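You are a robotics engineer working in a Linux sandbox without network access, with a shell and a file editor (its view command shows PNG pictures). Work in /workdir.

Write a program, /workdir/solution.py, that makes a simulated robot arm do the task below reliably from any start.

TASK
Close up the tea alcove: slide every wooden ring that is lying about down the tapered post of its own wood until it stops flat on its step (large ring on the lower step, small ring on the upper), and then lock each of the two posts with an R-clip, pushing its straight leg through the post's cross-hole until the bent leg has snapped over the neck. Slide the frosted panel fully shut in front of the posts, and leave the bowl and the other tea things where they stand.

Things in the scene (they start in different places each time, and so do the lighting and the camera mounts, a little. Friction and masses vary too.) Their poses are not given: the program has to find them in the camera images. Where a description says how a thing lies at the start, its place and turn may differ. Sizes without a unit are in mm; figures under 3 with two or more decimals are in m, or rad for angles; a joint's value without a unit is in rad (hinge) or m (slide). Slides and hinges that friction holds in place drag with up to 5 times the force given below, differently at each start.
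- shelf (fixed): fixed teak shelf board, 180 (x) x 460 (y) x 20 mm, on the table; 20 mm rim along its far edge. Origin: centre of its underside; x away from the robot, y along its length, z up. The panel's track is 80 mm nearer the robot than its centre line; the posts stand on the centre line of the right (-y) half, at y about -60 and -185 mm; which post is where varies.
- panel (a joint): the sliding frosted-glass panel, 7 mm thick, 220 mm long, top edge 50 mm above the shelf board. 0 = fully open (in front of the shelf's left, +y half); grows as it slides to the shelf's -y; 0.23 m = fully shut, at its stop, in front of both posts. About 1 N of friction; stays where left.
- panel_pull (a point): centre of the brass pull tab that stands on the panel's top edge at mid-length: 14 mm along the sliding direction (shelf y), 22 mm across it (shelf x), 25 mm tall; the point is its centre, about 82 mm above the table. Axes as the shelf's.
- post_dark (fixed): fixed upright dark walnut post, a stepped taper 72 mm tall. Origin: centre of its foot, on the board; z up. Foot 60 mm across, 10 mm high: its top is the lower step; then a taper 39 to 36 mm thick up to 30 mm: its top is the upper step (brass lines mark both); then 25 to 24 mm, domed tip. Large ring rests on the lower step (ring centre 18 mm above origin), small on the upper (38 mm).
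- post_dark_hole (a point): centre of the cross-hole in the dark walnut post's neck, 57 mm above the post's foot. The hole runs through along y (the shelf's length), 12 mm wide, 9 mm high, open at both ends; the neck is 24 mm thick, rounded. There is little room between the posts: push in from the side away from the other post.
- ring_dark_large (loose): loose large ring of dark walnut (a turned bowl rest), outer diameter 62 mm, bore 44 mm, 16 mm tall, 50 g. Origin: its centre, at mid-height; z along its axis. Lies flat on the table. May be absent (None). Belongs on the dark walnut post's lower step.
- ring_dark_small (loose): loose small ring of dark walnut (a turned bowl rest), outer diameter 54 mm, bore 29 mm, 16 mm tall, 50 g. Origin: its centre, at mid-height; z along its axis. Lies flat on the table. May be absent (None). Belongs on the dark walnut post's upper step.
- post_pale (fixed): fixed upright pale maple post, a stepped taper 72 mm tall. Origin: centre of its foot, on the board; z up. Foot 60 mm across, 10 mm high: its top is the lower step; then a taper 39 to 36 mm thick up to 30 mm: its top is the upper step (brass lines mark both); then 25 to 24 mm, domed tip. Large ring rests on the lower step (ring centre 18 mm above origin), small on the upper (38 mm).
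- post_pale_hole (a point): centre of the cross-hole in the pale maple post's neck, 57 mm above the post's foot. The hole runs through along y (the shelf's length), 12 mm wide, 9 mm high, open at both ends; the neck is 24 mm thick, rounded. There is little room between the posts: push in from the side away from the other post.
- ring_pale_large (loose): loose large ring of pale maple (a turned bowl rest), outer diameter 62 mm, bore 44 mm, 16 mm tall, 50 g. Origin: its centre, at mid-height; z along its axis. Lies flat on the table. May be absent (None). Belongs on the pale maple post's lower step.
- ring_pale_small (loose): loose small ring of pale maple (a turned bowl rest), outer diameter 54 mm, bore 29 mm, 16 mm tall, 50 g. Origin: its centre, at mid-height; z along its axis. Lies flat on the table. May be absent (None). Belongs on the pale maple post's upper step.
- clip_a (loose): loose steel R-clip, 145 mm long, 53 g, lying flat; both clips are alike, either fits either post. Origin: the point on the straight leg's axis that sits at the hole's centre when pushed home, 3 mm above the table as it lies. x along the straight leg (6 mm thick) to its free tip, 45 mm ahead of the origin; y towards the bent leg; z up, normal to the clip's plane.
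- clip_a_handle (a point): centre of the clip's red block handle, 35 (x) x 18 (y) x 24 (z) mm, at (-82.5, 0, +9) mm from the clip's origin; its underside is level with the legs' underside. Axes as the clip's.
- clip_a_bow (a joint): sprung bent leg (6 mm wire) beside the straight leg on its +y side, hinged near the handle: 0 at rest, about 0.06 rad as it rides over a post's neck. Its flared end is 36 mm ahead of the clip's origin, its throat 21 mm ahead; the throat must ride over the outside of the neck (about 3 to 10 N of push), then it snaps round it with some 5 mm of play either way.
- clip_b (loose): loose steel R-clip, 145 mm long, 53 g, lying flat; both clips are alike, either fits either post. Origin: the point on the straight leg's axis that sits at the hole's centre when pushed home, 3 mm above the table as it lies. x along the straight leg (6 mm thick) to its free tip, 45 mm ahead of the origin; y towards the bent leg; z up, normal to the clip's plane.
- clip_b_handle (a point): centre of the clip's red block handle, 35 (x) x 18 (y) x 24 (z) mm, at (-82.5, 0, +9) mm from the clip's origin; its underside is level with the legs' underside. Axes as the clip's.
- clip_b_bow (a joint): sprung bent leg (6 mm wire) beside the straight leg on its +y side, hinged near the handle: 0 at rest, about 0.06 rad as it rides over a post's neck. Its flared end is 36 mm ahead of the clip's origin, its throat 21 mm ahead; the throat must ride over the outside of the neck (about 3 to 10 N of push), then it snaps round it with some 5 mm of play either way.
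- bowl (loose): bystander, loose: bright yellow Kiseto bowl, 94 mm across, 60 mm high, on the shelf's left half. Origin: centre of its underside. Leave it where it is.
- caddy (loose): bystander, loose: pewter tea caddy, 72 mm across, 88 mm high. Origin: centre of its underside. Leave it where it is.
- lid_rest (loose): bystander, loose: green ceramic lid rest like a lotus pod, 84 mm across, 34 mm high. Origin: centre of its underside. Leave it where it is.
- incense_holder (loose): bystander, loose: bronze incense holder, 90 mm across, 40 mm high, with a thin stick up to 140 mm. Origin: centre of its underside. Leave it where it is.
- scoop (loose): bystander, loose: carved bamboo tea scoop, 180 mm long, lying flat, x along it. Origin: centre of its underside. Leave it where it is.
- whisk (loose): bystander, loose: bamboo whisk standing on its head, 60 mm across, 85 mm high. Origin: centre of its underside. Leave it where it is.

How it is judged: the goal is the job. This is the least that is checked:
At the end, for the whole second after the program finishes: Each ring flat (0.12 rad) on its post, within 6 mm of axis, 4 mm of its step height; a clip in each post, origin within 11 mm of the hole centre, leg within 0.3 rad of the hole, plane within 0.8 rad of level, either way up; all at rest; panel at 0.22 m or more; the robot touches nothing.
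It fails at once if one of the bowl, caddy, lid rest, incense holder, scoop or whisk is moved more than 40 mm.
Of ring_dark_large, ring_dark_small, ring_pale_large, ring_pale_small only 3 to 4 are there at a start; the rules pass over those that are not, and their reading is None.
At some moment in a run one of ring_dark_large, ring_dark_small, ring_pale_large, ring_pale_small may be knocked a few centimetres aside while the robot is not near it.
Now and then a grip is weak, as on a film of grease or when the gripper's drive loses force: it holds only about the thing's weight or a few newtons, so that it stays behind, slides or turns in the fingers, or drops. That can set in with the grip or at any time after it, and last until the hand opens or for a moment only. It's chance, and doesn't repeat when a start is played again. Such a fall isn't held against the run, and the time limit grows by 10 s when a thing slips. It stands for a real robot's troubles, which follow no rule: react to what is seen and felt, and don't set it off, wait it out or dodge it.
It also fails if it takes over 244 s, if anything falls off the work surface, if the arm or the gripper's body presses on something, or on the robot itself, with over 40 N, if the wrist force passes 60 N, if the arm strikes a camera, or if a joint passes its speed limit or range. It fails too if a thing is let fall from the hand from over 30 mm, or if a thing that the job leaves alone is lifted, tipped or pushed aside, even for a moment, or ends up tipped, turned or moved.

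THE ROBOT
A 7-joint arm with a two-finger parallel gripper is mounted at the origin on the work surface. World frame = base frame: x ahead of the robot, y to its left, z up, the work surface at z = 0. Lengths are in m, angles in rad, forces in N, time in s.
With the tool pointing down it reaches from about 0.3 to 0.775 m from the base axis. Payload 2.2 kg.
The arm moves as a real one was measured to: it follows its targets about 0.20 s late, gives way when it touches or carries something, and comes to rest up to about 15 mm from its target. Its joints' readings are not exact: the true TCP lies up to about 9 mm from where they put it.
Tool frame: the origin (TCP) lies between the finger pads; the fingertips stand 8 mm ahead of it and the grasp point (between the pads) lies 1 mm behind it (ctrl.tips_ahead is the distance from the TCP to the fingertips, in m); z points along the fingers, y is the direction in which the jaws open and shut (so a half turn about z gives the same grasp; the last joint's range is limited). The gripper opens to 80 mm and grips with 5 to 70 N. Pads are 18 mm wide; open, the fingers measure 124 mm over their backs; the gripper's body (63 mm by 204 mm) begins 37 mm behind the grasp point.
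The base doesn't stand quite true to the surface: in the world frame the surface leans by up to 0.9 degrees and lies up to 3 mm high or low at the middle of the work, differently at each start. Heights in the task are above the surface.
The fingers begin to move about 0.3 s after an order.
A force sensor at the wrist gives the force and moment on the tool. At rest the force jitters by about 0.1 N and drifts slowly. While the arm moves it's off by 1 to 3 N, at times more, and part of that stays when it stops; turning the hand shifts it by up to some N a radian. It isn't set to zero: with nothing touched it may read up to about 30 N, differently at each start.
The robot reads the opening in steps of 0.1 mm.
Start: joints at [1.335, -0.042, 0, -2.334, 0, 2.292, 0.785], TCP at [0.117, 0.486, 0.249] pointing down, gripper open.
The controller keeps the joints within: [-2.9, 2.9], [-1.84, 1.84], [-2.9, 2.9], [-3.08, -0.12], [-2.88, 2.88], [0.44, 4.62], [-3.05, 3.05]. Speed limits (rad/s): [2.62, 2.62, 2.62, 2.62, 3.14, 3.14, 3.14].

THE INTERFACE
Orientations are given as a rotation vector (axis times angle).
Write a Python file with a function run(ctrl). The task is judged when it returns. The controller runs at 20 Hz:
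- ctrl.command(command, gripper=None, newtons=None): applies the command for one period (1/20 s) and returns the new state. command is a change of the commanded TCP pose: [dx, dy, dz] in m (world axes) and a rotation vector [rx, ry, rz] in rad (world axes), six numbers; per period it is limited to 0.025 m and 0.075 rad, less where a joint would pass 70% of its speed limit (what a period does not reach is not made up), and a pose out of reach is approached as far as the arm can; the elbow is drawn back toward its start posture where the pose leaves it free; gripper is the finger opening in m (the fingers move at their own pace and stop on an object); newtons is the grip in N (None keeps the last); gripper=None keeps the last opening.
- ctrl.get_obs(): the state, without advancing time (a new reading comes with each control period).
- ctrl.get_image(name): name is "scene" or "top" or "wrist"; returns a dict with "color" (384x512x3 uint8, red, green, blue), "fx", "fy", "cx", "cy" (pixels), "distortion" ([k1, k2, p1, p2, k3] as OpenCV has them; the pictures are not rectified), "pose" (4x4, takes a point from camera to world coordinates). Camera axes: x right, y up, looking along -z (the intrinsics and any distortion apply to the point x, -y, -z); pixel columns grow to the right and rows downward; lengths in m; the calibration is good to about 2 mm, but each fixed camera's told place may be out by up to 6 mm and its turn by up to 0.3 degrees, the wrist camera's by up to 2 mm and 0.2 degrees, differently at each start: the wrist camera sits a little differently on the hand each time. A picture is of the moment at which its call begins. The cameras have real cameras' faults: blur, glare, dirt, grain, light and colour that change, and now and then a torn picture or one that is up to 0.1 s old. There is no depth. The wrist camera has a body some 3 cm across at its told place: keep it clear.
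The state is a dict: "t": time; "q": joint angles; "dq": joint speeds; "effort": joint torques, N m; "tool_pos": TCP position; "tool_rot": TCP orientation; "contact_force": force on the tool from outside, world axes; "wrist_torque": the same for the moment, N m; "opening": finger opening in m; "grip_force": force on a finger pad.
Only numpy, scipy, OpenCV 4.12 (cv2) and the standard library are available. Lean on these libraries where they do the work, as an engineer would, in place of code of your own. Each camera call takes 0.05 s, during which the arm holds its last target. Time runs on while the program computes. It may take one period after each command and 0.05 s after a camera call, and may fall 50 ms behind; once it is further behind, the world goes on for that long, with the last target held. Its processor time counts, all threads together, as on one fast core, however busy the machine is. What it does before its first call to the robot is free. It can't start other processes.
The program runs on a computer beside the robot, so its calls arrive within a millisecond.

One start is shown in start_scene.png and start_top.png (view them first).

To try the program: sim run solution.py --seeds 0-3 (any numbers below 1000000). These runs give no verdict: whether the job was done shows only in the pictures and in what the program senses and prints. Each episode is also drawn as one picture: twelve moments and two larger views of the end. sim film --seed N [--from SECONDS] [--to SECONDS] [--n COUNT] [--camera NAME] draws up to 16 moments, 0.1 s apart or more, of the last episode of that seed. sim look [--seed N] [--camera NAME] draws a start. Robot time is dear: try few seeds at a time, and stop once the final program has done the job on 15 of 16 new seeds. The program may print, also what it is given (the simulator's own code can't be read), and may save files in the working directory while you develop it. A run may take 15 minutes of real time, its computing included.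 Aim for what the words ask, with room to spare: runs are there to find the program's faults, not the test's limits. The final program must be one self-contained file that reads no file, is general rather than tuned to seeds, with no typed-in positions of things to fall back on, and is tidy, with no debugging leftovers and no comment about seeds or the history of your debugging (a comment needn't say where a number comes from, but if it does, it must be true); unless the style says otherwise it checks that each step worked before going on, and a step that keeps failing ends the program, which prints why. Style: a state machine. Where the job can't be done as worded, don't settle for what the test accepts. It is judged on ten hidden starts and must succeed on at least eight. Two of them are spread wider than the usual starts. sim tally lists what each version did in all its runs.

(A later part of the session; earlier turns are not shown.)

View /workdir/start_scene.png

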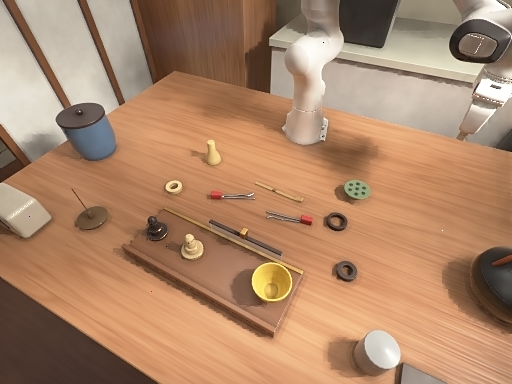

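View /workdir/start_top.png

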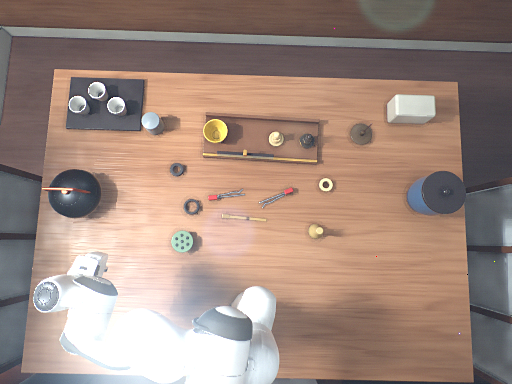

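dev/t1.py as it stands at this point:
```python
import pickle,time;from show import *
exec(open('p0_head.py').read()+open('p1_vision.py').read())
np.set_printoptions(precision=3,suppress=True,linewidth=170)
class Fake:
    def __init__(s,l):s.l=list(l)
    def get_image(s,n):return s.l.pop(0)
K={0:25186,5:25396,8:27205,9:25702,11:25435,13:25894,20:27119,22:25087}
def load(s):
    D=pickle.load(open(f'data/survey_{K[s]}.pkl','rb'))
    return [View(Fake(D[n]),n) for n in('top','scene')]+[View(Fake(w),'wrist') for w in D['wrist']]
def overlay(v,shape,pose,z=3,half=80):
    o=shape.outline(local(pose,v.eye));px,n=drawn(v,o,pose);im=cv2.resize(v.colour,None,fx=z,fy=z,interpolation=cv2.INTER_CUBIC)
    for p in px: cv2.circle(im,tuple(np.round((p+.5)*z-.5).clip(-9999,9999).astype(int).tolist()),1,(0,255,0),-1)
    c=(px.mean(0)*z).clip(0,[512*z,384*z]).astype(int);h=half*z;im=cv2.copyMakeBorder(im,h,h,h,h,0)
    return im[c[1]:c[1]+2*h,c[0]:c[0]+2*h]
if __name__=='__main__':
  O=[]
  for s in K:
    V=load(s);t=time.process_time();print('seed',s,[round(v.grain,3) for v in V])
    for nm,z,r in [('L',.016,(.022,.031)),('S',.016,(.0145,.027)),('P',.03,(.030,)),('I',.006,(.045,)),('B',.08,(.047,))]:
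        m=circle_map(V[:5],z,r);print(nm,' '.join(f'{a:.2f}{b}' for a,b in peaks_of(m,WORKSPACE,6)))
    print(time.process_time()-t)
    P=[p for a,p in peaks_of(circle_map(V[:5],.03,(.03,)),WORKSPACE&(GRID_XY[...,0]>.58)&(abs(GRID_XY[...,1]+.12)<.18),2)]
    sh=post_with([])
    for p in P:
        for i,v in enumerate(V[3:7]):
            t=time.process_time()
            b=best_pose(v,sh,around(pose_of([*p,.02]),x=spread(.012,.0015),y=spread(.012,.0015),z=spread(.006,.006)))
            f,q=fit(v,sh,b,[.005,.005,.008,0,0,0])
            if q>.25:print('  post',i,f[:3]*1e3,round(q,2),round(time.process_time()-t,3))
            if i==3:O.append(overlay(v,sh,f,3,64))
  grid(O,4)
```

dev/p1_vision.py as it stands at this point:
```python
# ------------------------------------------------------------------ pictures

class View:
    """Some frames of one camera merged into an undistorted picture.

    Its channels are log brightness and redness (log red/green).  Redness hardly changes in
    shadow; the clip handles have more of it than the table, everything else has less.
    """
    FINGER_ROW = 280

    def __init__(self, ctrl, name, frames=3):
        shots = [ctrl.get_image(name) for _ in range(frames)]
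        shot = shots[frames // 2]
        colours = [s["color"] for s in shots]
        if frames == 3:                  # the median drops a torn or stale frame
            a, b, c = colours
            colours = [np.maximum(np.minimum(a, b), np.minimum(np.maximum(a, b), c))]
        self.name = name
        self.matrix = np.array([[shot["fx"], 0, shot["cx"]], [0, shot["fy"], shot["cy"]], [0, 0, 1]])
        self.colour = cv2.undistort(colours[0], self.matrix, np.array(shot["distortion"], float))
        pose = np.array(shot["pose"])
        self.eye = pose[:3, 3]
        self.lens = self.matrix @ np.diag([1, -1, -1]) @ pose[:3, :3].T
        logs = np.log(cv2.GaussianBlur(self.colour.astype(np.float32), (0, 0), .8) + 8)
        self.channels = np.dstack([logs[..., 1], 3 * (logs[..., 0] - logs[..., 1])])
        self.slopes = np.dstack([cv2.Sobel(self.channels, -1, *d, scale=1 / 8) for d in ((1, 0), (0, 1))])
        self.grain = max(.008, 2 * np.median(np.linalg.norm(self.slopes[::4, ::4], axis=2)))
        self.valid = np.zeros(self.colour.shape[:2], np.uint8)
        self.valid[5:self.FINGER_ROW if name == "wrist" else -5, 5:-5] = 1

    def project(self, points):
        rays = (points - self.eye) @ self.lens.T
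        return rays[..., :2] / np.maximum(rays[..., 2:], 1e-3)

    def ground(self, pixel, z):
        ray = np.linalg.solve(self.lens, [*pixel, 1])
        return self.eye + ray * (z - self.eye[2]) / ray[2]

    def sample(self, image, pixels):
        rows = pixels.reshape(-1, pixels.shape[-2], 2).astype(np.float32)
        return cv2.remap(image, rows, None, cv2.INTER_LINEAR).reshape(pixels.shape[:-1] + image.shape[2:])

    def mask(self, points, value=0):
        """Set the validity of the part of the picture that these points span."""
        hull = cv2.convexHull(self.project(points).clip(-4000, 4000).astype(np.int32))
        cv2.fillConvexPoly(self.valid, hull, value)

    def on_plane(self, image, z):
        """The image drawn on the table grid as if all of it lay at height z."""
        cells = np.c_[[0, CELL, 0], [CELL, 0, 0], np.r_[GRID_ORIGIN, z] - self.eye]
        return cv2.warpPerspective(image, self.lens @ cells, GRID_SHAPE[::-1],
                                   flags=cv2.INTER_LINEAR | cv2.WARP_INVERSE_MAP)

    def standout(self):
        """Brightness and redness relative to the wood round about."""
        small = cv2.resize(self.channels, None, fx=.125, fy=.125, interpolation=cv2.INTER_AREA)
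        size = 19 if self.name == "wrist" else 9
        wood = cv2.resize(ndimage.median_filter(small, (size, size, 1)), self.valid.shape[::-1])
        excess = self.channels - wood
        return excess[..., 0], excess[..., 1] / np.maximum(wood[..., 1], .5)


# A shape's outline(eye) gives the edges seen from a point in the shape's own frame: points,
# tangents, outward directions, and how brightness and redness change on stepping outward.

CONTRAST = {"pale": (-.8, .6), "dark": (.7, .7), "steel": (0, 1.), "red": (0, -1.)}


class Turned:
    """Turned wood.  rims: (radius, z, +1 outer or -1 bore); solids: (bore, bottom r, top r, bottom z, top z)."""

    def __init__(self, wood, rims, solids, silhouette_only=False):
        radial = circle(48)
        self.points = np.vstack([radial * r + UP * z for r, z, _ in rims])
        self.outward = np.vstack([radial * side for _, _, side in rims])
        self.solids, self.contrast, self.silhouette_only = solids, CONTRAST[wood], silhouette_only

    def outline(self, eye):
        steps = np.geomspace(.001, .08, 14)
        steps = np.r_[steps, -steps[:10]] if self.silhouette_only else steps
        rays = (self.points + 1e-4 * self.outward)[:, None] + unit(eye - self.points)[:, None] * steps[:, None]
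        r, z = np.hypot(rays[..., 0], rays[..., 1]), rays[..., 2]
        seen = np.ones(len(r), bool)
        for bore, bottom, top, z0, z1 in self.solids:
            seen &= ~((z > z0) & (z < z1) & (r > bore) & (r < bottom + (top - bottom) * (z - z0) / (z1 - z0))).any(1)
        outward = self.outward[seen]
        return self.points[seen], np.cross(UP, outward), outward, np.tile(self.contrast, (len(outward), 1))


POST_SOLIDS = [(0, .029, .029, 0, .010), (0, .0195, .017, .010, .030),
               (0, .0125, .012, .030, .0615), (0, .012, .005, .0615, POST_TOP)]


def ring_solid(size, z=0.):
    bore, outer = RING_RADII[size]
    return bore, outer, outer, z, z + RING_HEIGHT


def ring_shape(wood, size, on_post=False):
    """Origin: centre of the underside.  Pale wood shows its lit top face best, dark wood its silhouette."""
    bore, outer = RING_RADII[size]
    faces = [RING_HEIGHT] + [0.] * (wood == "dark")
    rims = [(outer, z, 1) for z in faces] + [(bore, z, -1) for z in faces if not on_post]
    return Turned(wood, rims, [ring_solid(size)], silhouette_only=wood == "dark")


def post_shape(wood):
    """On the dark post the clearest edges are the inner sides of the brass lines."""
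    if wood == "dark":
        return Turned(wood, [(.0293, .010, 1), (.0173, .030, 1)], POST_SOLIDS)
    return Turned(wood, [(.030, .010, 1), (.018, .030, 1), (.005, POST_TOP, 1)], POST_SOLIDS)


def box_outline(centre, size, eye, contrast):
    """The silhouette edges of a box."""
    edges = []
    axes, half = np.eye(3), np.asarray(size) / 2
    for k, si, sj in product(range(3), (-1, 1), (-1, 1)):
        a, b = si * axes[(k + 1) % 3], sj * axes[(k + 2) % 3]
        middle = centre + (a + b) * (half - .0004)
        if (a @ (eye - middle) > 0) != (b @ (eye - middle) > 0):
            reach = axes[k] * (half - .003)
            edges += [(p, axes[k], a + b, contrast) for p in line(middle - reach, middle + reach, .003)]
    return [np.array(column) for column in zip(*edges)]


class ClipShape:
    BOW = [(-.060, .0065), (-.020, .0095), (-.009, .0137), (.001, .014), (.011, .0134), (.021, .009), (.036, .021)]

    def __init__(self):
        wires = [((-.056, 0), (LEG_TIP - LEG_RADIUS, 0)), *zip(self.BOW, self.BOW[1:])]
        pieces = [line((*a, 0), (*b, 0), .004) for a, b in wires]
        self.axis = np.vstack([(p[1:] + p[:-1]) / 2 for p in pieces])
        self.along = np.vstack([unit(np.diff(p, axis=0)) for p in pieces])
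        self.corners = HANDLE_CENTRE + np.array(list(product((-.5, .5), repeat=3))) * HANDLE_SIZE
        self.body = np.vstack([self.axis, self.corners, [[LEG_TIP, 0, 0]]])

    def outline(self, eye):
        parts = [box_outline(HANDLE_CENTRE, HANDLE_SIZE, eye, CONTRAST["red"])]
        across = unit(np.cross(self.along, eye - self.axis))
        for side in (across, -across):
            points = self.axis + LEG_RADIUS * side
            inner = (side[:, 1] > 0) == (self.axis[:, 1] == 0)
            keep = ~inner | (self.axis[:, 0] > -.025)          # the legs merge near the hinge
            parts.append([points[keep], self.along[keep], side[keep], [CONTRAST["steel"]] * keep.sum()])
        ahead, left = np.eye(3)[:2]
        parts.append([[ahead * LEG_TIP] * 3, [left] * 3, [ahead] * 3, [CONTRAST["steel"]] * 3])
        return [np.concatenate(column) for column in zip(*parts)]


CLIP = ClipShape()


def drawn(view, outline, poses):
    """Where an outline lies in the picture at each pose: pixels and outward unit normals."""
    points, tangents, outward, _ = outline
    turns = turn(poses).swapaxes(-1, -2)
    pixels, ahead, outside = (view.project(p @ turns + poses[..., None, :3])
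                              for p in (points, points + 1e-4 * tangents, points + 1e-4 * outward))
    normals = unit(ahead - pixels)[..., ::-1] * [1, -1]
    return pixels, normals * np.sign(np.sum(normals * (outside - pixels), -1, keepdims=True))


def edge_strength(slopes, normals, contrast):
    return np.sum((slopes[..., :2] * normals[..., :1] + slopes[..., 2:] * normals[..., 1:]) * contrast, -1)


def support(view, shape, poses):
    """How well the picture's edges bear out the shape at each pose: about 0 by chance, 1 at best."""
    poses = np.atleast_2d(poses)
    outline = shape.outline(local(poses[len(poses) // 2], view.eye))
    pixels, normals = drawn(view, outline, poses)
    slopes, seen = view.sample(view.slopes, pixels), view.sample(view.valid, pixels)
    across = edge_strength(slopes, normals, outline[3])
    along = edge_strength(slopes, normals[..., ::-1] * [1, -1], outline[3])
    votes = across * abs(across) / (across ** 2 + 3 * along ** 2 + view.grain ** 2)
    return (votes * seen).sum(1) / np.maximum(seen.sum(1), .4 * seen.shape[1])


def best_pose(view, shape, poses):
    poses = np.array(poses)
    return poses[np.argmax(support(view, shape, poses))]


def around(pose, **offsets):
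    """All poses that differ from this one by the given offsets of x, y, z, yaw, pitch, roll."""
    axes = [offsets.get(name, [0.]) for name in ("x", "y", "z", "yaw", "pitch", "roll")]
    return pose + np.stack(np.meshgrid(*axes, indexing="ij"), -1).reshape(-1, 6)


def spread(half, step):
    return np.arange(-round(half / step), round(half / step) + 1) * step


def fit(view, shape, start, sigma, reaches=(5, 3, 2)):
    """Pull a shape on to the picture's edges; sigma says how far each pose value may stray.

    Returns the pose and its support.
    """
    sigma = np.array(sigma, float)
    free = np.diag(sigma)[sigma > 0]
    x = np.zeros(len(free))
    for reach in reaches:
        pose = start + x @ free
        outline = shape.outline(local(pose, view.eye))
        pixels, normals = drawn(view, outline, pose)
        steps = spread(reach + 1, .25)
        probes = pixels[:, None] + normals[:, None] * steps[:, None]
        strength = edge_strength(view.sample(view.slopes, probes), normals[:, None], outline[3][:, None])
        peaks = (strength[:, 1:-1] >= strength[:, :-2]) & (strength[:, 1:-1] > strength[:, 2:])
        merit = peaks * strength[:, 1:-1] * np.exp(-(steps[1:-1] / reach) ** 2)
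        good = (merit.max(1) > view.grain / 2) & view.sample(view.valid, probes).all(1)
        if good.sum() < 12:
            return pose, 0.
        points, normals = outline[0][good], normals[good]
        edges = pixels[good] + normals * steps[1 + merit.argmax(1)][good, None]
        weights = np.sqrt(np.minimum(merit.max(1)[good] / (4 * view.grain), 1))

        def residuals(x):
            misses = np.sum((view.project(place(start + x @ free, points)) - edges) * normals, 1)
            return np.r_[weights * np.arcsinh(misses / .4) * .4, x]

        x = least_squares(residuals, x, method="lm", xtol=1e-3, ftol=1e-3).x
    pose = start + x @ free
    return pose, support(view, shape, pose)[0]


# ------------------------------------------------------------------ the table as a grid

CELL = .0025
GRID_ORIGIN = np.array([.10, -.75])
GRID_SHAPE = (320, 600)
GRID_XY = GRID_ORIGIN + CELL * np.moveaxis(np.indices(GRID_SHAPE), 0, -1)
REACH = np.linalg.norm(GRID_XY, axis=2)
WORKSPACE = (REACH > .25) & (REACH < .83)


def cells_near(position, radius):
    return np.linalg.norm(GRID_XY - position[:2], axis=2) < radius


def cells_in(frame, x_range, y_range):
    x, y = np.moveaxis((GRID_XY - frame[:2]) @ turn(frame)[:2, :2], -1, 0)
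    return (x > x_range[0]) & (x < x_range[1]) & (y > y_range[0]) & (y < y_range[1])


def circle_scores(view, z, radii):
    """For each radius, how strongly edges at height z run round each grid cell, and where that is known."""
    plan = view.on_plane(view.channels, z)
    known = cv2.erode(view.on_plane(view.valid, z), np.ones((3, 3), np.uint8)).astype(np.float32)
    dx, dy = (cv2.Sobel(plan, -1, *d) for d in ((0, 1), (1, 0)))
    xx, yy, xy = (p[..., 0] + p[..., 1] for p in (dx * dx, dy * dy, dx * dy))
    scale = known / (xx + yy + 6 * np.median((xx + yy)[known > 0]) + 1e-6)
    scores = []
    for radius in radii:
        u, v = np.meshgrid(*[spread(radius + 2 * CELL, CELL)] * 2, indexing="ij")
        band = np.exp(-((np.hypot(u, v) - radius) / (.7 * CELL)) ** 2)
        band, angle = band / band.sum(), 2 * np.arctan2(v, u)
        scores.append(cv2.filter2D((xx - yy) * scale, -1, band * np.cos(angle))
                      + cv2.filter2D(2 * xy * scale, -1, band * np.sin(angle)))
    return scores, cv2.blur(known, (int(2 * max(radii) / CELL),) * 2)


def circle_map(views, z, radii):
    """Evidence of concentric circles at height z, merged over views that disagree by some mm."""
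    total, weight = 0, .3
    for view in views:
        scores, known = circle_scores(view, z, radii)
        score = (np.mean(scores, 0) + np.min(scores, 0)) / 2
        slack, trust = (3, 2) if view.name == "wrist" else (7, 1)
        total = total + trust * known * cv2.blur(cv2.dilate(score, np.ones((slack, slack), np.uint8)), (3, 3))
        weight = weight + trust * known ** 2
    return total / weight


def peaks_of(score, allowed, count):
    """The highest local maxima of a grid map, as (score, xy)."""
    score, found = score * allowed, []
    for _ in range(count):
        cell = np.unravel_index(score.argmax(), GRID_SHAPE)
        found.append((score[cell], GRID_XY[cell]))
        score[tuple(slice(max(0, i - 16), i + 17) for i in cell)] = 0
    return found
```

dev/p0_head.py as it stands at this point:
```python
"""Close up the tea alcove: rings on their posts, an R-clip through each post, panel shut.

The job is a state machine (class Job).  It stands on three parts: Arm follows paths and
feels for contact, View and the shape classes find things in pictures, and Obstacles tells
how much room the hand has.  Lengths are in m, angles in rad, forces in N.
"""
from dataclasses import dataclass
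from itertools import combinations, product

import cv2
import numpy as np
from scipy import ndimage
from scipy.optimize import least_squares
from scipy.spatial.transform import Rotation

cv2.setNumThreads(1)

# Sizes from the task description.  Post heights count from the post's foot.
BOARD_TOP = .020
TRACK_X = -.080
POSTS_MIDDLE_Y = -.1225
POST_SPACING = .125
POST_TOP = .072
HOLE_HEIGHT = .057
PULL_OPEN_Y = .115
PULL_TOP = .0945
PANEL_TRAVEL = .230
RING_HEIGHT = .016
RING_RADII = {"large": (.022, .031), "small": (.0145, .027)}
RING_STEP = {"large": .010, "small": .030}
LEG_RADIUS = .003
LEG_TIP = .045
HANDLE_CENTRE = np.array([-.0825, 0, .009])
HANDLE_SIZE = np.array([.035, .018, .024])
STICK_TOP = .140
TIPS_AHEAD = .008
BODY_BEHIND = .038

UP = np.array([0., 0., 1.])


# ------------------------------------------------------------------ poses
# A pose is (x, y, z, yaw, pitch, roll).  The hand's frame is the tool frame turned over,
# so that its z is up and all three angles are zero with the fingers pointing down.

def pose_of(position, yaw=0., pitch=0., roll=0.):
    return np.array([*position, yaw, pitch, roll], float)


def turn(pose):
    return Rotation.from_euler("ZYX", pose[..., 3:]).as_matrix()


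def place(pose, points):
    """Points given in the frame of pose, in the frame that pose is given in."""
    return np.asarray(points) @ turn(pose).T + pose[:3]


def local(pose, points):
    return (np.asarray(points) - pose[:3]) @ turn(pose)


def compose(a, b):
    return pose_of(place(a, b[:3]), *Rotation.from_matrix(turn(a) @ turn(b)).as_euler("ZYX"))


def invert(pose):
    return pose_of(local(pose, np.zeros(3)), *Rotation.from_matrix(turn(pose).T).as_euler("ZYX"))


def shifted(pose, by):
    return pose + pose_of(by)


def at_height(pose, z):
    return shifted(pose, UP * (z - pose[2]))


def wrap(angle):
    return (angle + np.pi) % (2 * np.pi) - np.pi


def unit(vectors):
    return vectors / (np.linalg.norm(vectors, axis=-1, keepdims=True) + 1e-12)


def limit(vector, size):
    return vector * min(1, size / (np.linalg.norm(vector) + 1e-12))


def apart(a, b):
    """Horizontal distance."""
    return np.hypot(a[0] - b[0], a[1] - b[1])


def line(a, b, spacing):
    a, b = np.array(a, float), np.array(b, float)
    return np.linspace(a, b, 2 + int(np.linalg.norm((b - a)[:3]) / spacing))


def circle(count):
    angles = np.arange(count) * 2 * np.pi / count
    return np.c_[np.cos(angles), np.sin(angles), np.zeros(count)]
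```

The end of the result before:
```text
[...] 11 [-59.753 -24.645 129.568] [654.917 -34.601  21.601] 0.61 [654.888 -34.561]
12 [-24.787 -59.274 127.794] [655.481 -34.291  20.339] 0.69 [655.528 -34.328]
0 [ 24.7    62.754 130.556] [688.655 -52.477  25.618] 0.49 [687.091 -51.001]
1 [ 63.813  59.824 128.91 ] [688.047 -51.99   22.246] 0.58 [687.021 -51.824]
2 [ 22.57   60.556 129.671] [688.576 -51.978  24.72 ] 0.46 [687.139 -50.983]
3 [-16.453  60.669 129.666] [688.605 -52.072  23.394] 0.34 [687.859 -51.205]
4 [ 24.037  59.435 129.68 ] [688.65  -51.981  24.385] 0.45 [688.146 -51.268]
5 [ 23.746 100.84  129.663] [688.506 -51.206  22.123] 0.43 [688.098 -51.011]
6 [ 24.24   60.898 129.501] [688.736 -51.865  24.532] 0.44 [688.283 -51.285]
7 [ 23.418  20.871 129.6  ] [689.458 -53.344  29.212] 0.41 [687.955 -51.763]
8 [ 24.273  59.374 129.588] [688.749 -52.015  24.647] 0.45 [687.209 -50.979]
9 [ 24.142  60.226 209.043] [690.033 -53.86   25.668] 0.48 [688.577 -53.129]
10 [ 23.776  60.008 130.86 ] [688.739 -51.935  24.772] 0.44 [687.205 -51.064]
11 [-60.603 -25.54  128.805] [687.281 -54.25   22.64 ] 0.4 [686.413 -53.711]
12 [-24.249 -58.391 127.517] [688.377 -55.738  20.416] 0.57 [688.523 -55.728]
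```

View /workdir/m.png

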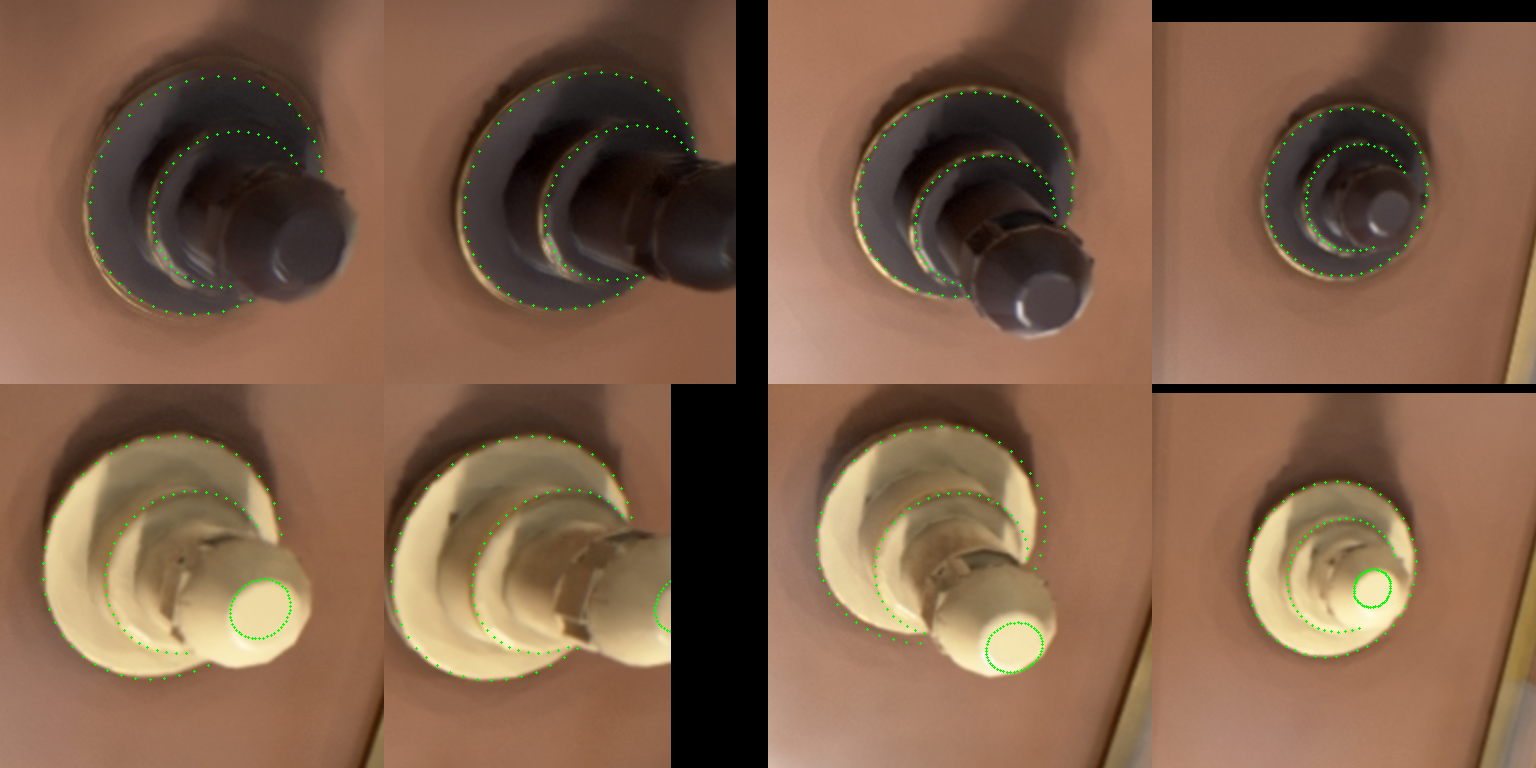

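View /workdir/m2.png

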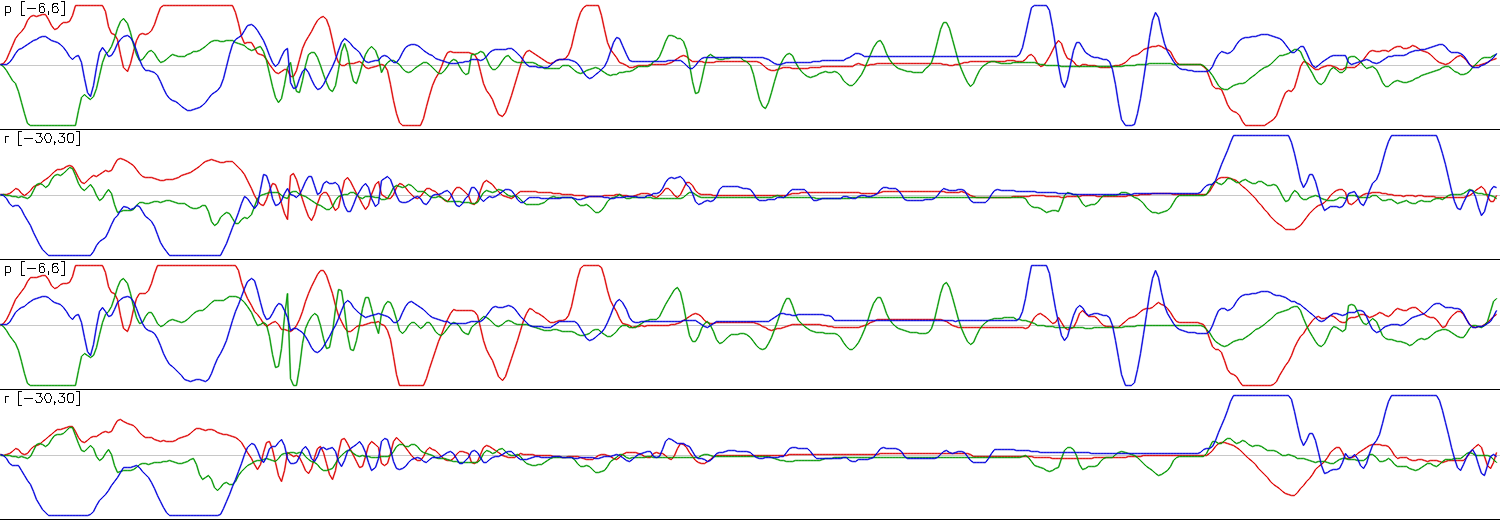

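```bash
cd /workdir/dev; python3 - <<'E'
s=open('p1_vision.py').read()
s=s.replace("[(.030, .010, 1), (.018, .030, 1), (.005, POST_TOP, 1)]","[(.030, .010, 1), (.018, .030, 1)]")
s=s.replace('''    def __init__(self, ctrl, name, frames=3):
        shots = [ctrl.get_image(name) for _ in range(frames)]
        shot = shots[frames // 2]
        colours = [s["color"] for s in shots]
        if frames == 3:                  # the median drops a torn or stale frame
            a, b, c = colours
            colours = [np.maximum(np.minimum(a, b), np.minimum(np.maximum(a, b), c))]
''','''    def __init__(self, ctrl, name):
        shots = [ctrl.get_image(name) for _ in range(3)]
        shot = shots[1]
        a, b, c = (s["color"] for s in shots)
        median = np.maximum(np.minimum(a, b), np.minimum(np.maximum(a, b), c))      # drops a torn or stale frame
''').replace("cv2.undistort(colours[0]","cv2.undistort(median").replace('"""Some frames','"""Three frames')
a=s.index('    def ground(');b=s.index('    def sample(');s=s[:a]+s[b:]
a=s.index('    def mask(');b=s.index('    def on_plane(');s=s[:a]+s[b:]
s=s.replace('''    def standout(self):
        """Brightness and redness relative to the wood round about."""''','''    @cached_property
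    def standout(self):
        """Brightness and redness relative to the wood round about."""''')
s=s.replace("        return excess[..., 0], excess[..., 1] / np.maximum(wood[..., 1], .5)","        excess[..., 1] /= np.maximum(wood[..., 1], .5)\n        return excess")
s=s.replace('''CLIP = ClipShape()
''','''class PullShape:
    """Origin: centre of the pull tab's top."""

    @staticmethod
    def outline(eye):
        return box_outline(-UP * .0125, (.022, .014, .025), eye, CONTRAST["brass"])


CLIP = ClipShape()
HOLDER = Turned("dark", [(.045, .005, 1)], [])
''').replace('"red": (0, -1.)}','"red": (0, -1.), "brass": (-1., 0)}')
open('p1_vision.py','w').write(s)
s=open('p0_head.py').read().replace("from itertools","from functools import cached_property\nfrom itertools");open('p0_head.py','w').write(s)
E
cat > p2_survey.py <<'E'
# ------------------------------------------------------------------ finding things

class StepFailed(Exception):
    """A step did not work; resume names the state to carry on from, if there is one."""

    def __init__(self, reason, resume=None):
        super().__init__(reason)
        self.resume = resume


@dataclass(eq=False)
class Post:
    wood: str
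    pose: np.ndarray            # centre of the foot; the yaw is the way its clip goes in
    measured: bool = False
    locked: bool = False


@dataclass(eq=False)
class Ring:
    wood: str
    size: str
    pose: np.ndarray
    confirmed: bool = False     # seen from close by

    @property
    def shape(self):
        return ring_shape(self.wood, self.size)

    @property
    def width(self):
        return 2 * RING_RADII[self.size][1]

    @property
    def body(self):
        return circle(24) * self.width / 2

    def cells(self, margin):
        return cells_near(self.pose, self.width / 2 + margin)


@dataclass(eq=False)
class Clip:
    pose: np.ndarray
    shape, body, width = CLIP, CLIP.body, HANDLE_SIZE[1]

    @property
    def handle(self):
        return place(self.pose, HANDLE_CENTRE)

    def cells(self, margin):
        handle = cells_in(self.pose, (-.100 - margin, -.065 + margin), (-.009 - margin, .009 + margin))
        return handle | cells_in(self.pose, (-.065, LEG_TIP + margin), (-.003 - margin, .017 + margin))


def joint_support(views, shape, poses, slack=.009):
    """Support of each pose, averaged over the views that show it, each allowed its own small shift."""
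    poses, total, weight = np.atleast_2d(poses), 0, 1e-6
    shifts = around(np.zeros(6), x=spread(slack, .003), y=spread(slack, .003))
    for view in views:
        if view.sample(view.valid, view.project(poses[:, :3])).mean() > .5:
            scores = support(view, shape, (poses[:, None] + shifts).reshape(-1, 6)).reshape(len(poses), -1)
            trust = 2 if view.name == "wrist" else 1
            total, weight = total + trust * scores.max(1), weight + trust
    return np.zeros(len(poses)) + total / weight


def mean_on_plane(views, images, z):
    """The mean of one image per view over the grid at height z, where each view shows it."""
    total, weight = 0, 1e-6
    for view, image in zip(views, images):
        known = view.on_plane(view.valid, z)
        total, weight = total + known * view.on_plane(image, z), weight + known
    return total / weight


def shelf_frame(inner, outer):
    """Centre of the shelf's underside, from where the two posts stand."""
    yaw = np.arctan2(outer[0] - inner[0], inner[1] - outer[1])
    middle = pose_of([*(inner[:2] + outer[:2]) / 2, 0], yaw)
    return compose(middle, pose_of([0, -POSTS_MIDDLE_Y, 0]))


def find_posts(views):
    """The inner and the outer post: a dark and a pale disc, the right way apart, behind the brass track."""
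    foot_z = BOARD_TOP + RING_STEP["large"]
    discs = [(score, xy, joint_support(views, post_shape("pale"), pose_of([*xy, BOARD_TOP]))[0]
              - joint_support(views, post_shape("dark"), pose_of([*xy, BOARD_TOP]))[0])
             for score, xy in peaks_of(circle_map(views, foot_z, [.030]), WORKSPACE, 9)]
    track = -mean_on_plane(views, [view.standout[..., 1] for view in views], BOARD_TOP + .005)
    pairs = []
    for (score_a, a, pale_a), (score_b, b, pale_b) in permutations(discs, 2):
        shelf = shelf_frame(a, b)
        if abs(apart(a, b) - POST_SPACING) < .02 and abs(shelf[3]) < .8:
            cells = (place(shelf, line([TRACK_X, -.22, 0], [TRACK_X, .22, 0], .01))[:, :2] - GRID_ORIGIN) / CELL
            on_track = ndimage.map_coordinates(ndimage.maximum_filter(track, 5), cells.T, order=0) > .1
            woods = ("pale", "dark") if pale_a > pale_b else ("dark", "pale")
            pairs.append((score_a + score_b + on_track.mean(),
                          Post(woods[0], pose_of([*a, BOARD_TOP], shelf[3] - np.pi / 2)),
                          Post(woods[1], pose_of([*b, BOARD_TOP], shelf[3] + np.pi / 2))))
    if not pairs:
        raise StepFailed("the posts are not to be seen")
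    return max(pairs, key=lambda pair: pair[0])[1:]


def ring_candidates(views, allowed, z=0., count=6):
    """Ring-like spots on a surface at height z, each with a score for every wood and size."""
    maps = {size: circle_map(views, z + RING_HEIGHT, radii) for size, radii in RING_RADII.items()}
    for _, xy in peaks_of(np.maximum(*maps.values()), allowed, count):
        pose, near = pose_of([*xy, z]), cells_near(xy, .005)
        yield pose, {(wood, size): (maps[size][near].max() + joint_support(views, ring_shape(wood, size), pose)[0]) / 2
                     for wood, size in product(("dark", "pale"), RING_RADII)}


def find_rings(views, allowed):
    poses, scores = zip(*ring_candidates(views, allowed))
    kinds = list(scores[0])
    table = np.array([[score[kind] for kind in kinds] for score in scores])
    spots, picks = linear_sum_assignment(np.maximum(table - RING_SCORE, 0), maximize=True)
    DBG('rings',[(kinds[k],round(table[s,k],2)) for s,k in zip(spots,picks)],table.round(2).tolist())
    return [Ring(*kinds[k], poses[s]) for s, k in zip(spots, picks) if table[s, k] > RING_SCORE]


def clip_about(handle, **angles):
    """Clip poses that share this handle centre."""
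    poses = around(pose_of(handle), **angles)
    poses[:, :3] -= turn(poses) @ HANDLE_CENTRE
    return poses


def find_clips(views, allowed, count, z=0.):
    """The likeliest clips on a surface at height z, as (support, clip): a red handle with legs."""
    red = mean_on_plane(views, [view.standout[..., 1].clip(0, 1) for view in views], z + .018)
    found = []
    for _, xy in peaks_of(cv2.GaussianBlur(red, (0, 0), 3), allowed, count + 1):
        poses = clip_about([*xy, z + .012], yaw=spread(np.pi, .07))
        scores = joint_support([v for v in views if v.name != "scene"], CLIP, poses, slack=.003)
        found.append((scores.max(), Clip(poses[scores.argmax()])))
    DBG('clips',[round(f[0],2) for f in found])
    return sorted(found, key=lambda item: -item[0])[:count]


def find_pull(views, shelf):
    """How far the panel has slid, and how clearly that is seen: the one yellow spot along its top edge."""
    slides = np.arange(-.015, PANEL_TRAVEL + .015, .002)
    spots = place(shelf, [[TRACK_X, PULL_OPEN_Y, PULL_TOP]] - slides[:, None] * [0, 1, 0])
    patch = around(np.zeros(6), x=spread(.007, .0035), y=spread(.004, .002))[:, :3]
    total, weight = 0, 1e-6
    for view in views:
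        logs = np.log(view.colour.astype(np.float32) + 8)
        yellow = (logs[..., 1] - logs[..., 2] + .3 * logs[..., 1])
        middle, left, right = (view.sample(yellow, view.project(spots[:, None] + patch + [0, dy, 0])).mean(1)
                               for dy in (0, .018, -.018))
        known = view.sample(view.valid, view.project(spots)) * (2 if view.name == "wrist" else 1)
        total, weight = total + known * (middle - np.maximum(left, right)).clip(0, .4), weight + known
    contrast = ndimage.uniform_filter1d(total / weight, 5)
    return slides[contrast.argmax()], contrast.max()


def find_holder(views, allowed):
    """The incense holder: the wide flat disc that is darker than the table and not green."""
    candidates = [(score + joint_support(views, HOLDER, pose_of([*xy, 0]))[0], pose_of([*xy, 0]))
                  for score, xy in peaks_of(circle_map(views, .005, [.045]), allowed, 4)]
    redness = mean_on_plane(views, [view.standout[..., 1] for view in views], .005)
    DBG('holder',[(round(c[0],2),c[1][:2],round(np.median(redness[cells_near(c[1], .035)]),2)) for c in candidates])
    return max(candidates, key=lambda c: c[0] + min(0, .6 + np.median(redness[cells_near(c[1], .035)])) * 2)[1]


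def clutter_heights(views, known):
    """How high whatever is not table reaches in each grid cell, by overlaying the views' silhouettes."""
    masks = []
    for view in views:
        brighter, redder = np.moveaxis(cv2.GaussianBlur(view.standout, (0, 0), 1), -1, 0)
        mask = np.clip(np.maximum(-redder / .2, brighter / .3) * 2 - 1, 0, 1)
        burnt = cv2.blur((view.colour[..., 0] > 250).astype(np.float32), (15, 15)) > .5
        mask[burnt] = .65
        masks.append(cv2.dilate(mask, np.ones((5, 5) if view.name == "wrist" else (3, 3), np.uint8)))
    heights, solid = np.zeros(GRID_SHAPE), ~known
    for z, top in ((.008, .025), (.030, .050), (.060, .095), (.115, .200)):
        solid = solid & (mean_on_plane(views, masks, z) > .62)
        solid = ndimage.binary_opening(solid, np.ones((3, 3)))
        heights[solid] = top
    return heights


# ------------------------------------------------------------------ room for the hand

def hand_points(opening, spacing=.01):
    """The surfaces of the hand that can meet something, in the hand's frame."""
    body = around(np.zeros(6), x=np.linspace(-.0315, .0315, 2 + int(.063 / spacing)),
                  y=np.linspace(-.102, .102, 2 + int(.204 / spacing)), z=[BODY_BEHIND])[:, :3]
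    fingers = [line([x, side * (opening / 2 + low), -TIPS_AHEAD], [x, side * (opening / 2 + high), BODY_BEHIND], spacing)
               for x, side, (low, high) in product((-.009, 0, .009), (-1, 1), ((0, 0), (.010, .022)))]
    camera = CAMERA_SPOT + circle(10) * .02 - UP * .018
    return np.vstack([body, *fingers, camera, circle(24) * .045 + UP * .1])


class Obstacles:
    """A height map of the table, with the distance of any point from what stands on it."""

    def __init__(self, heights):
        self.levels = np.unique(heights[heights > 0])
        self.fields = []
        for level in self.levels:
            solid = (heights >= level).astype(np.uint8)
            outside, inside = (cv2.distanceTransform(m, cv2.DIST_L2, 5) for m in (1 - solid, solid))
            self.fields.append((outside - inside) * CELL)
        self.fields = np.dstack(self.fields)

    def room(self, poses, points):
        """The least clearance of the points, for each pose of their frame; negative in a collision."""
        poses = np.atleast_2d(poses)
        world = points @ turn(poses).swapaxes(1, 2) + poses[:, None, :3]
        cells = np.round((world[..., :2] - GRID_ORIGIN) / CELL).astype(int).clip(0, np.array(GRID_SHAPE) - 1)
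        beside = self.fields[cells[..., 0], cells[..., 1]]
        return np.maximum(beside, (world[..., 2:] - self.levels).astype(np.float32)).min((1, 2))


class Scene:
    """What is where: found in a first survey, and kept up to date by the job."""

    def __init__(self, views):
        self.inner, self.outer = self.posts = find_posts(views)
        on_shelf = self.shelf_cells(.012)
        self.rings = find_rings(views, WORKSPACE & ~on_shelf)
        self.clips = [clip for score, clip in find_clips(views, WORKSPACE & ~on_shelf, 2) if score > CLIP_SCORE]
        if len(self.rings) < 3 or len(self.clips) < 2:
            raise StepFailed(f"only {len(self.rings)} rings and {len(self.clips)} clips are to be seen")
        known = np.any([on_shelf] + [thing.cells(.014) for thing in self.rings + self.clips], 0)
        self.slide, c = find_pull(views, self.shelf)
        DBG('pull',self.slide,c)
        self.holder = find_holder(views, (REACH > .25) & (REACH < .95) & (abs(GRID_XY[..., 1]) < .6) & ~known)
        self.bowl = peaks_of(circle_map(views, BOARD_TOP + .060, [.047]),
                             cells_in(self.shelf, (-.06, .06), (0, .23)), 1)[0][1]
        self.clutter = clutter_heights(views, known | cells_near(self.holder, .055))

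    @property
    def shelf(self):
        return shelf_frame(self.inner.pose, self.outer.pose)

    def shelf_cells(self, margin=0.):
        return cells_in(self.shelf, (-.09 - margin, .09 + margin), (-.23 - margin, .23 + margin))

    def obstacles(self, without=None):
        shelf, pull = self.shelf, PULL_OPEN_Y - self.slide
        things = [(self.shelf_cells(), BOARD_TOP),
                  (cells_in(shelf, (TRACK_X - .007, TRACK_X + .007), (-.23, .23)), .025),
                  (cells_in(shelf, (.078, .09), (-.23, .23)), .040),
                  (cells_in(shelf, (TRACK_X - .005, TRACK_X + .005), (pull - .112, pull + .112)), .070),
                  (cells_in(shelf, (TRACK_X - .011, TRACK_X + .011), (pull - .010, pull + .010)), .095),
                  (cells_near(self.bowl, .05), .080), (cells_near(self.holder, .046), .025),
                  (cells_near(self.holder, .010), STICK_TOP)]
        for post in self.posts:
            things += [(cells_near(post.pose, .031), .070), (cells_near(post.pose, .013), .095)]
            if post.locked:
                things.append((Clip(post.pose).cells(.005), .095))
        things += [(thing.cells(0), .025 if thing.pose[2] < .012 else .050)
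                   for thing in self.rings + self.clips if thing is not without]
        heights = self.clutter.copy()
        for cells, top in things:
            heights[cells] = np.maximum(heights[cells], top)
        return Obstacles(heights)


E
sed -i 's/from itertools import combinations, product/from itertools import permutations, product/; s/import least_squares/import least_squares, linear_sum_assignment/; s/^BODY_BEHIND = .038/BODY_BEHIND = .038\nCAMERA_SPOT = np.array([.075, .024, .083])      # the wrist camera, in the hand'"'"'s frame\n\nRING_SCORE = .42\nCLIP_SCORE = .2/' p0_head.py
sed -i "s/open('p1_vision.py').read())/open('p1_vision.py').read()+open('p2_survey.py').read());DBG=print/" t1.py
cat > t3.py <<'E'
from t1 import *
import cProfile
np.set_printoptions(legacy='1.25')
def drawmap(S,v):
    H=S.obstacles();h=np.zeros(GRID_SHAPE)
    for k,l in enumerate(H.levels):h[H.fields[...,k]<0]=l
    im=v.on_plane(v.colour,.01);c=cv2.applyColorMap((h*1270).astype('u1'),cv2.COLORMAP_JET)[...,::-1]
    return np.where(h[...,None]>0,im//3+c//3*2,im)[::-1,::-1]
if __name__=='__main__':
  O=[]
  for s in K:
    V=load(s);t=time.process_time();print('seed',s)
    S=Scene(V[:5]);print(time.process_time()-t,[p.wood for p in S.posts],S.shelf);t=time.process_time();S.obstacles();print(time.process_time()-t)
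    O.append(drawmap(S,V[0]))
  grid(O,2)
E
python3 t3.py
```

View /workdir/m.png

```text
seed 0
rings [(('pale', 'small'), 0.72), (('pale', 'large'), 0.77), (('dark', 'small'), 0.61), (('dark', 'large'), 0.3)] [[0.37, 0.45, 0.41, 0.72], [0.47, 0.39, 0.77, 0.42], [0.4, 0.61, 0.35, 0.6], [0.3, 0.21, 0.26, 0.26], [0.25, 0.22, 0.28, 0.24], [0.17, 0.23, 0.17, 0.23]]
clips [0.22, 0.67, 0.66]
pull -0.004999999999999999 0.2887550031691287
holder [(1.27, array([ 0.738, -0.367]), -0.42), (1.06, array([0.295, 0.292]), -1.19), (0.9, array([0.68 , 0.393]), -0.78), (0.77, array([0.253, 0.292]), -0.78)]
1.7990282439999998 ['pale', 'dark'] [ 0.708  0.028  0.    -0.098  0.     0.   ]
0.05690529199999972
seed 5
rings [(('pale', 'large'), 0.83), (('pale', 'small'), 0.81), (('dark', 'small'), 0.6), (('dark', 'large'), 0.32)] [[0.55, 0.39, 0.83, 0.44], [0.35, 0.44, 0.37, 0.81], [0.47, 0.6, 0.44, 0.55], [0.32, 0.32, 0.28, 0.33], [0.28, 0.2, 0.28, 0.3], [0.33, 0.27, 0.31, 0.24]]
clips [0.14, 0.6, 0.61]
pull 0.011000000000000003 0.2821190244637747
holder [(1.46, array([0.25, 0.24]), -1.87), (1.04, array([ 0.713, -0.443]), -0.3), (0.72, array([0.752, 0.515]), -0.48), (0.28, array([0.74 , 0.595]), -0.03)]
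1.7062144149999998 ['dark', 'pale'] [ 0.697  0.087  0.    -0.04   0.     0.   ]
0.04431916699999938
seed 8
rings [(('pale', 'large'), 0.89), (('pale', 'small'), 0.89), (('dark', 'large'), 0.76), (('dark', 'small'), 0.3)] [[0.56, 0.38, 0.89, 0.49], [0.37, 0.51, 0.38, 0.89], [0.76, 0.57, 0.62, 0.37], [0.38, 0.3, 0.32, 0.26], [0.26, 0.22, 0.24, 0.27], [0.3, 0.32, 0.26, 0.27]]
clips [0.16, 0.61, 0.62]
pull 0.009000000000000001 0.33804905308005234
holder [(1.68, array([0.295, 0.288]), -1.48), (1.12, array([ 0.695, -0.412]), -0.27), (0.65, array([0.725, 0.425]), -0.66), (0.34, array([0.415, 0.005]), 0.01)]
1.667705002 ['pale', 'dark'] [ 0.693 -0.005  0.     0.04   0.     0.   ]
0.04726551799999967
seed 9
rings [(('pale', 'large'), 0.67), (('pale', 'small'), 0.77), (('dark', 'small'), 0.56), (('dark', 'large'), 0.66)] [[0.46, 0.29, 0.67, 0.34], [0.37, 0.42, 0.37, 0.77], [0.43, 0.56, 0.39, 0.59], [0.66, 0.5, 0.53, 0.31], [0.23, 0.19, 0.22, 0.22], [0.24, 0.27, 0.2, 0.25]]
clips [0.66, 0.48, 0.2]
pull -0.002999999999999999 0.3137658549932885
holder [(0.95, array([0.255, 0.243]), -0.78), (0.72, array([ 0.662, -0.45 ]), -0.24), (0.51, array([0.742, 0.5  ]), -0.19), (0.3, array([0.36 , 0.575]), 0.63)]
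1.7736194049999998 ['pale', 'dark'] [0.693 0.051 0.    0.039 0.    0.   ]
0.04649701800000017
seed 11
rings [(('pale', 'small'), 0.82), (('dark', 'large'), 0.75), (('dark', 'small'), 0.59), (('pale', 'large'), 0.23)] [[0.35, 0.43, 0.4, 0.82], [0.75, 0.55, 0.56, 0.32], [0.45, 0.59, 0.45, 0.47], [0.24, 0.23, 0.23, 0.26], [0.26, 0.22, 0.28, 0.23], [0.22, 0.26, 0.19, 0.21]]
clips [0.06, 0.41, 0.41]
pull 0.027000000000000003 0.24748456251469308
holder [(1.19, array([ 0.71 , -0.375]), -0.28), (1.2, array([0.275, 0.248]), -0.69), (0.62, array([0.733, 0.363]), -0.28), (0.66, array([0.745, 0.502]), -0.48)]
1.7062978069999986 ['pale', 'dark'] [ 0.693  0.003  0.    -0.098  0.     0.   ]
0.04704940700000115
seed 13
rings [(('dark', 'large'), 0.7), (('pale', 'small'), 0.78), (('dark', 'small'), 0.63), (('pale', 'large'), 0.22)] [[0.7, 0.52, 0.62, 0.39], [0.35, 0.4, 0.37, 0.78], [0.44, 0.63, 0.38, 0.5], [0.24, 0.18, 0.22, 0.24], [0.26, 0.22, 0.28, 0.23], [0.21, 0.28, 0.21, 0.28]]
clips [0.58, 0.66, 0.04]
pull 0.047 0.28309351579068504
holder [(1.03, array([0.295, 0.272]), -1.49), (0.95, array([ 0.715, -0.395]), -0.32), (0.84, array([0.253, 0.272]), -0.73), (0.51, array([0.742, 0.518]), -0.6)]
1.6155665419999998 ['dark', 'pale'] [ 0.661  0.025  0.    -0.06   0.     0.   ]
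0.03971793600000062
seed 20
rings [(('pale', 'large'), 0.91), (('dark', 'small'), 0.76), (('pale', 'small'), 0.85), (('dark', 'large'), 0.69)] [[0.57, 0.37, 0.91, 0.51], [0.51, 0.76, 0.46, 0.73], [0.36, 0.48, 0.38, 0.85], [0.69, 0.55, 0.64, 0.39], [0.29, 0.21, 0.25, 0.28], [0.32, 0.29, 0.31, 0.26]]
clips [0.17, 0.59, 0.51]
pull 0.006999999999999999 0.3137741138896929
holder [(1.7, array([0.275, 0.302]), -1.88), (0.96, array([ 0.64, -0.42]), -0.35), (0.93, array([0.65 , 0.393]), -0.95), (0.68, array([0.738, 0.505]), -0.68)]
1.7107952869999998 ['dark', 'pale'] [ 0.646 -0.105  0.    -0.02   0.     0.   ]
0.043432127000000875
seed 22
rings [(('pale', 'small'), 0.88), (('dark', 'large'), 0.76), (('dark', 'small'), 0.58), (('pale', 'large'), 0.3)] [[0.4, 0.51, 0.46, 0.88], [0.76, 0.51, 0.54, 0.27], [0.49, 0.58, 0.5, 0.52], [0.25, 0.19, 0.3, 0.28], [0.29, 0.25, 0.3, 0.25], [0.24, 0.2, 0.22, 0.26]]
clips [0.23, 0.17, 0.76]
pull -0.004999999999999999 0.24553696195854102
holder [(1.49, array([0.28, 0.31]), -1.36), (1.09, array([ 0.68 , -0.443]), -0.28), (0.9, array([0.672, 0.38 ]), -0.74), (0.62, array([0.735, 0.505]), -0.44)]
1.462289343000002 ['dark', 'pale'] [0.704 0.029 0.    0.02  0.    0.   ]
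0.038141675000002095
```

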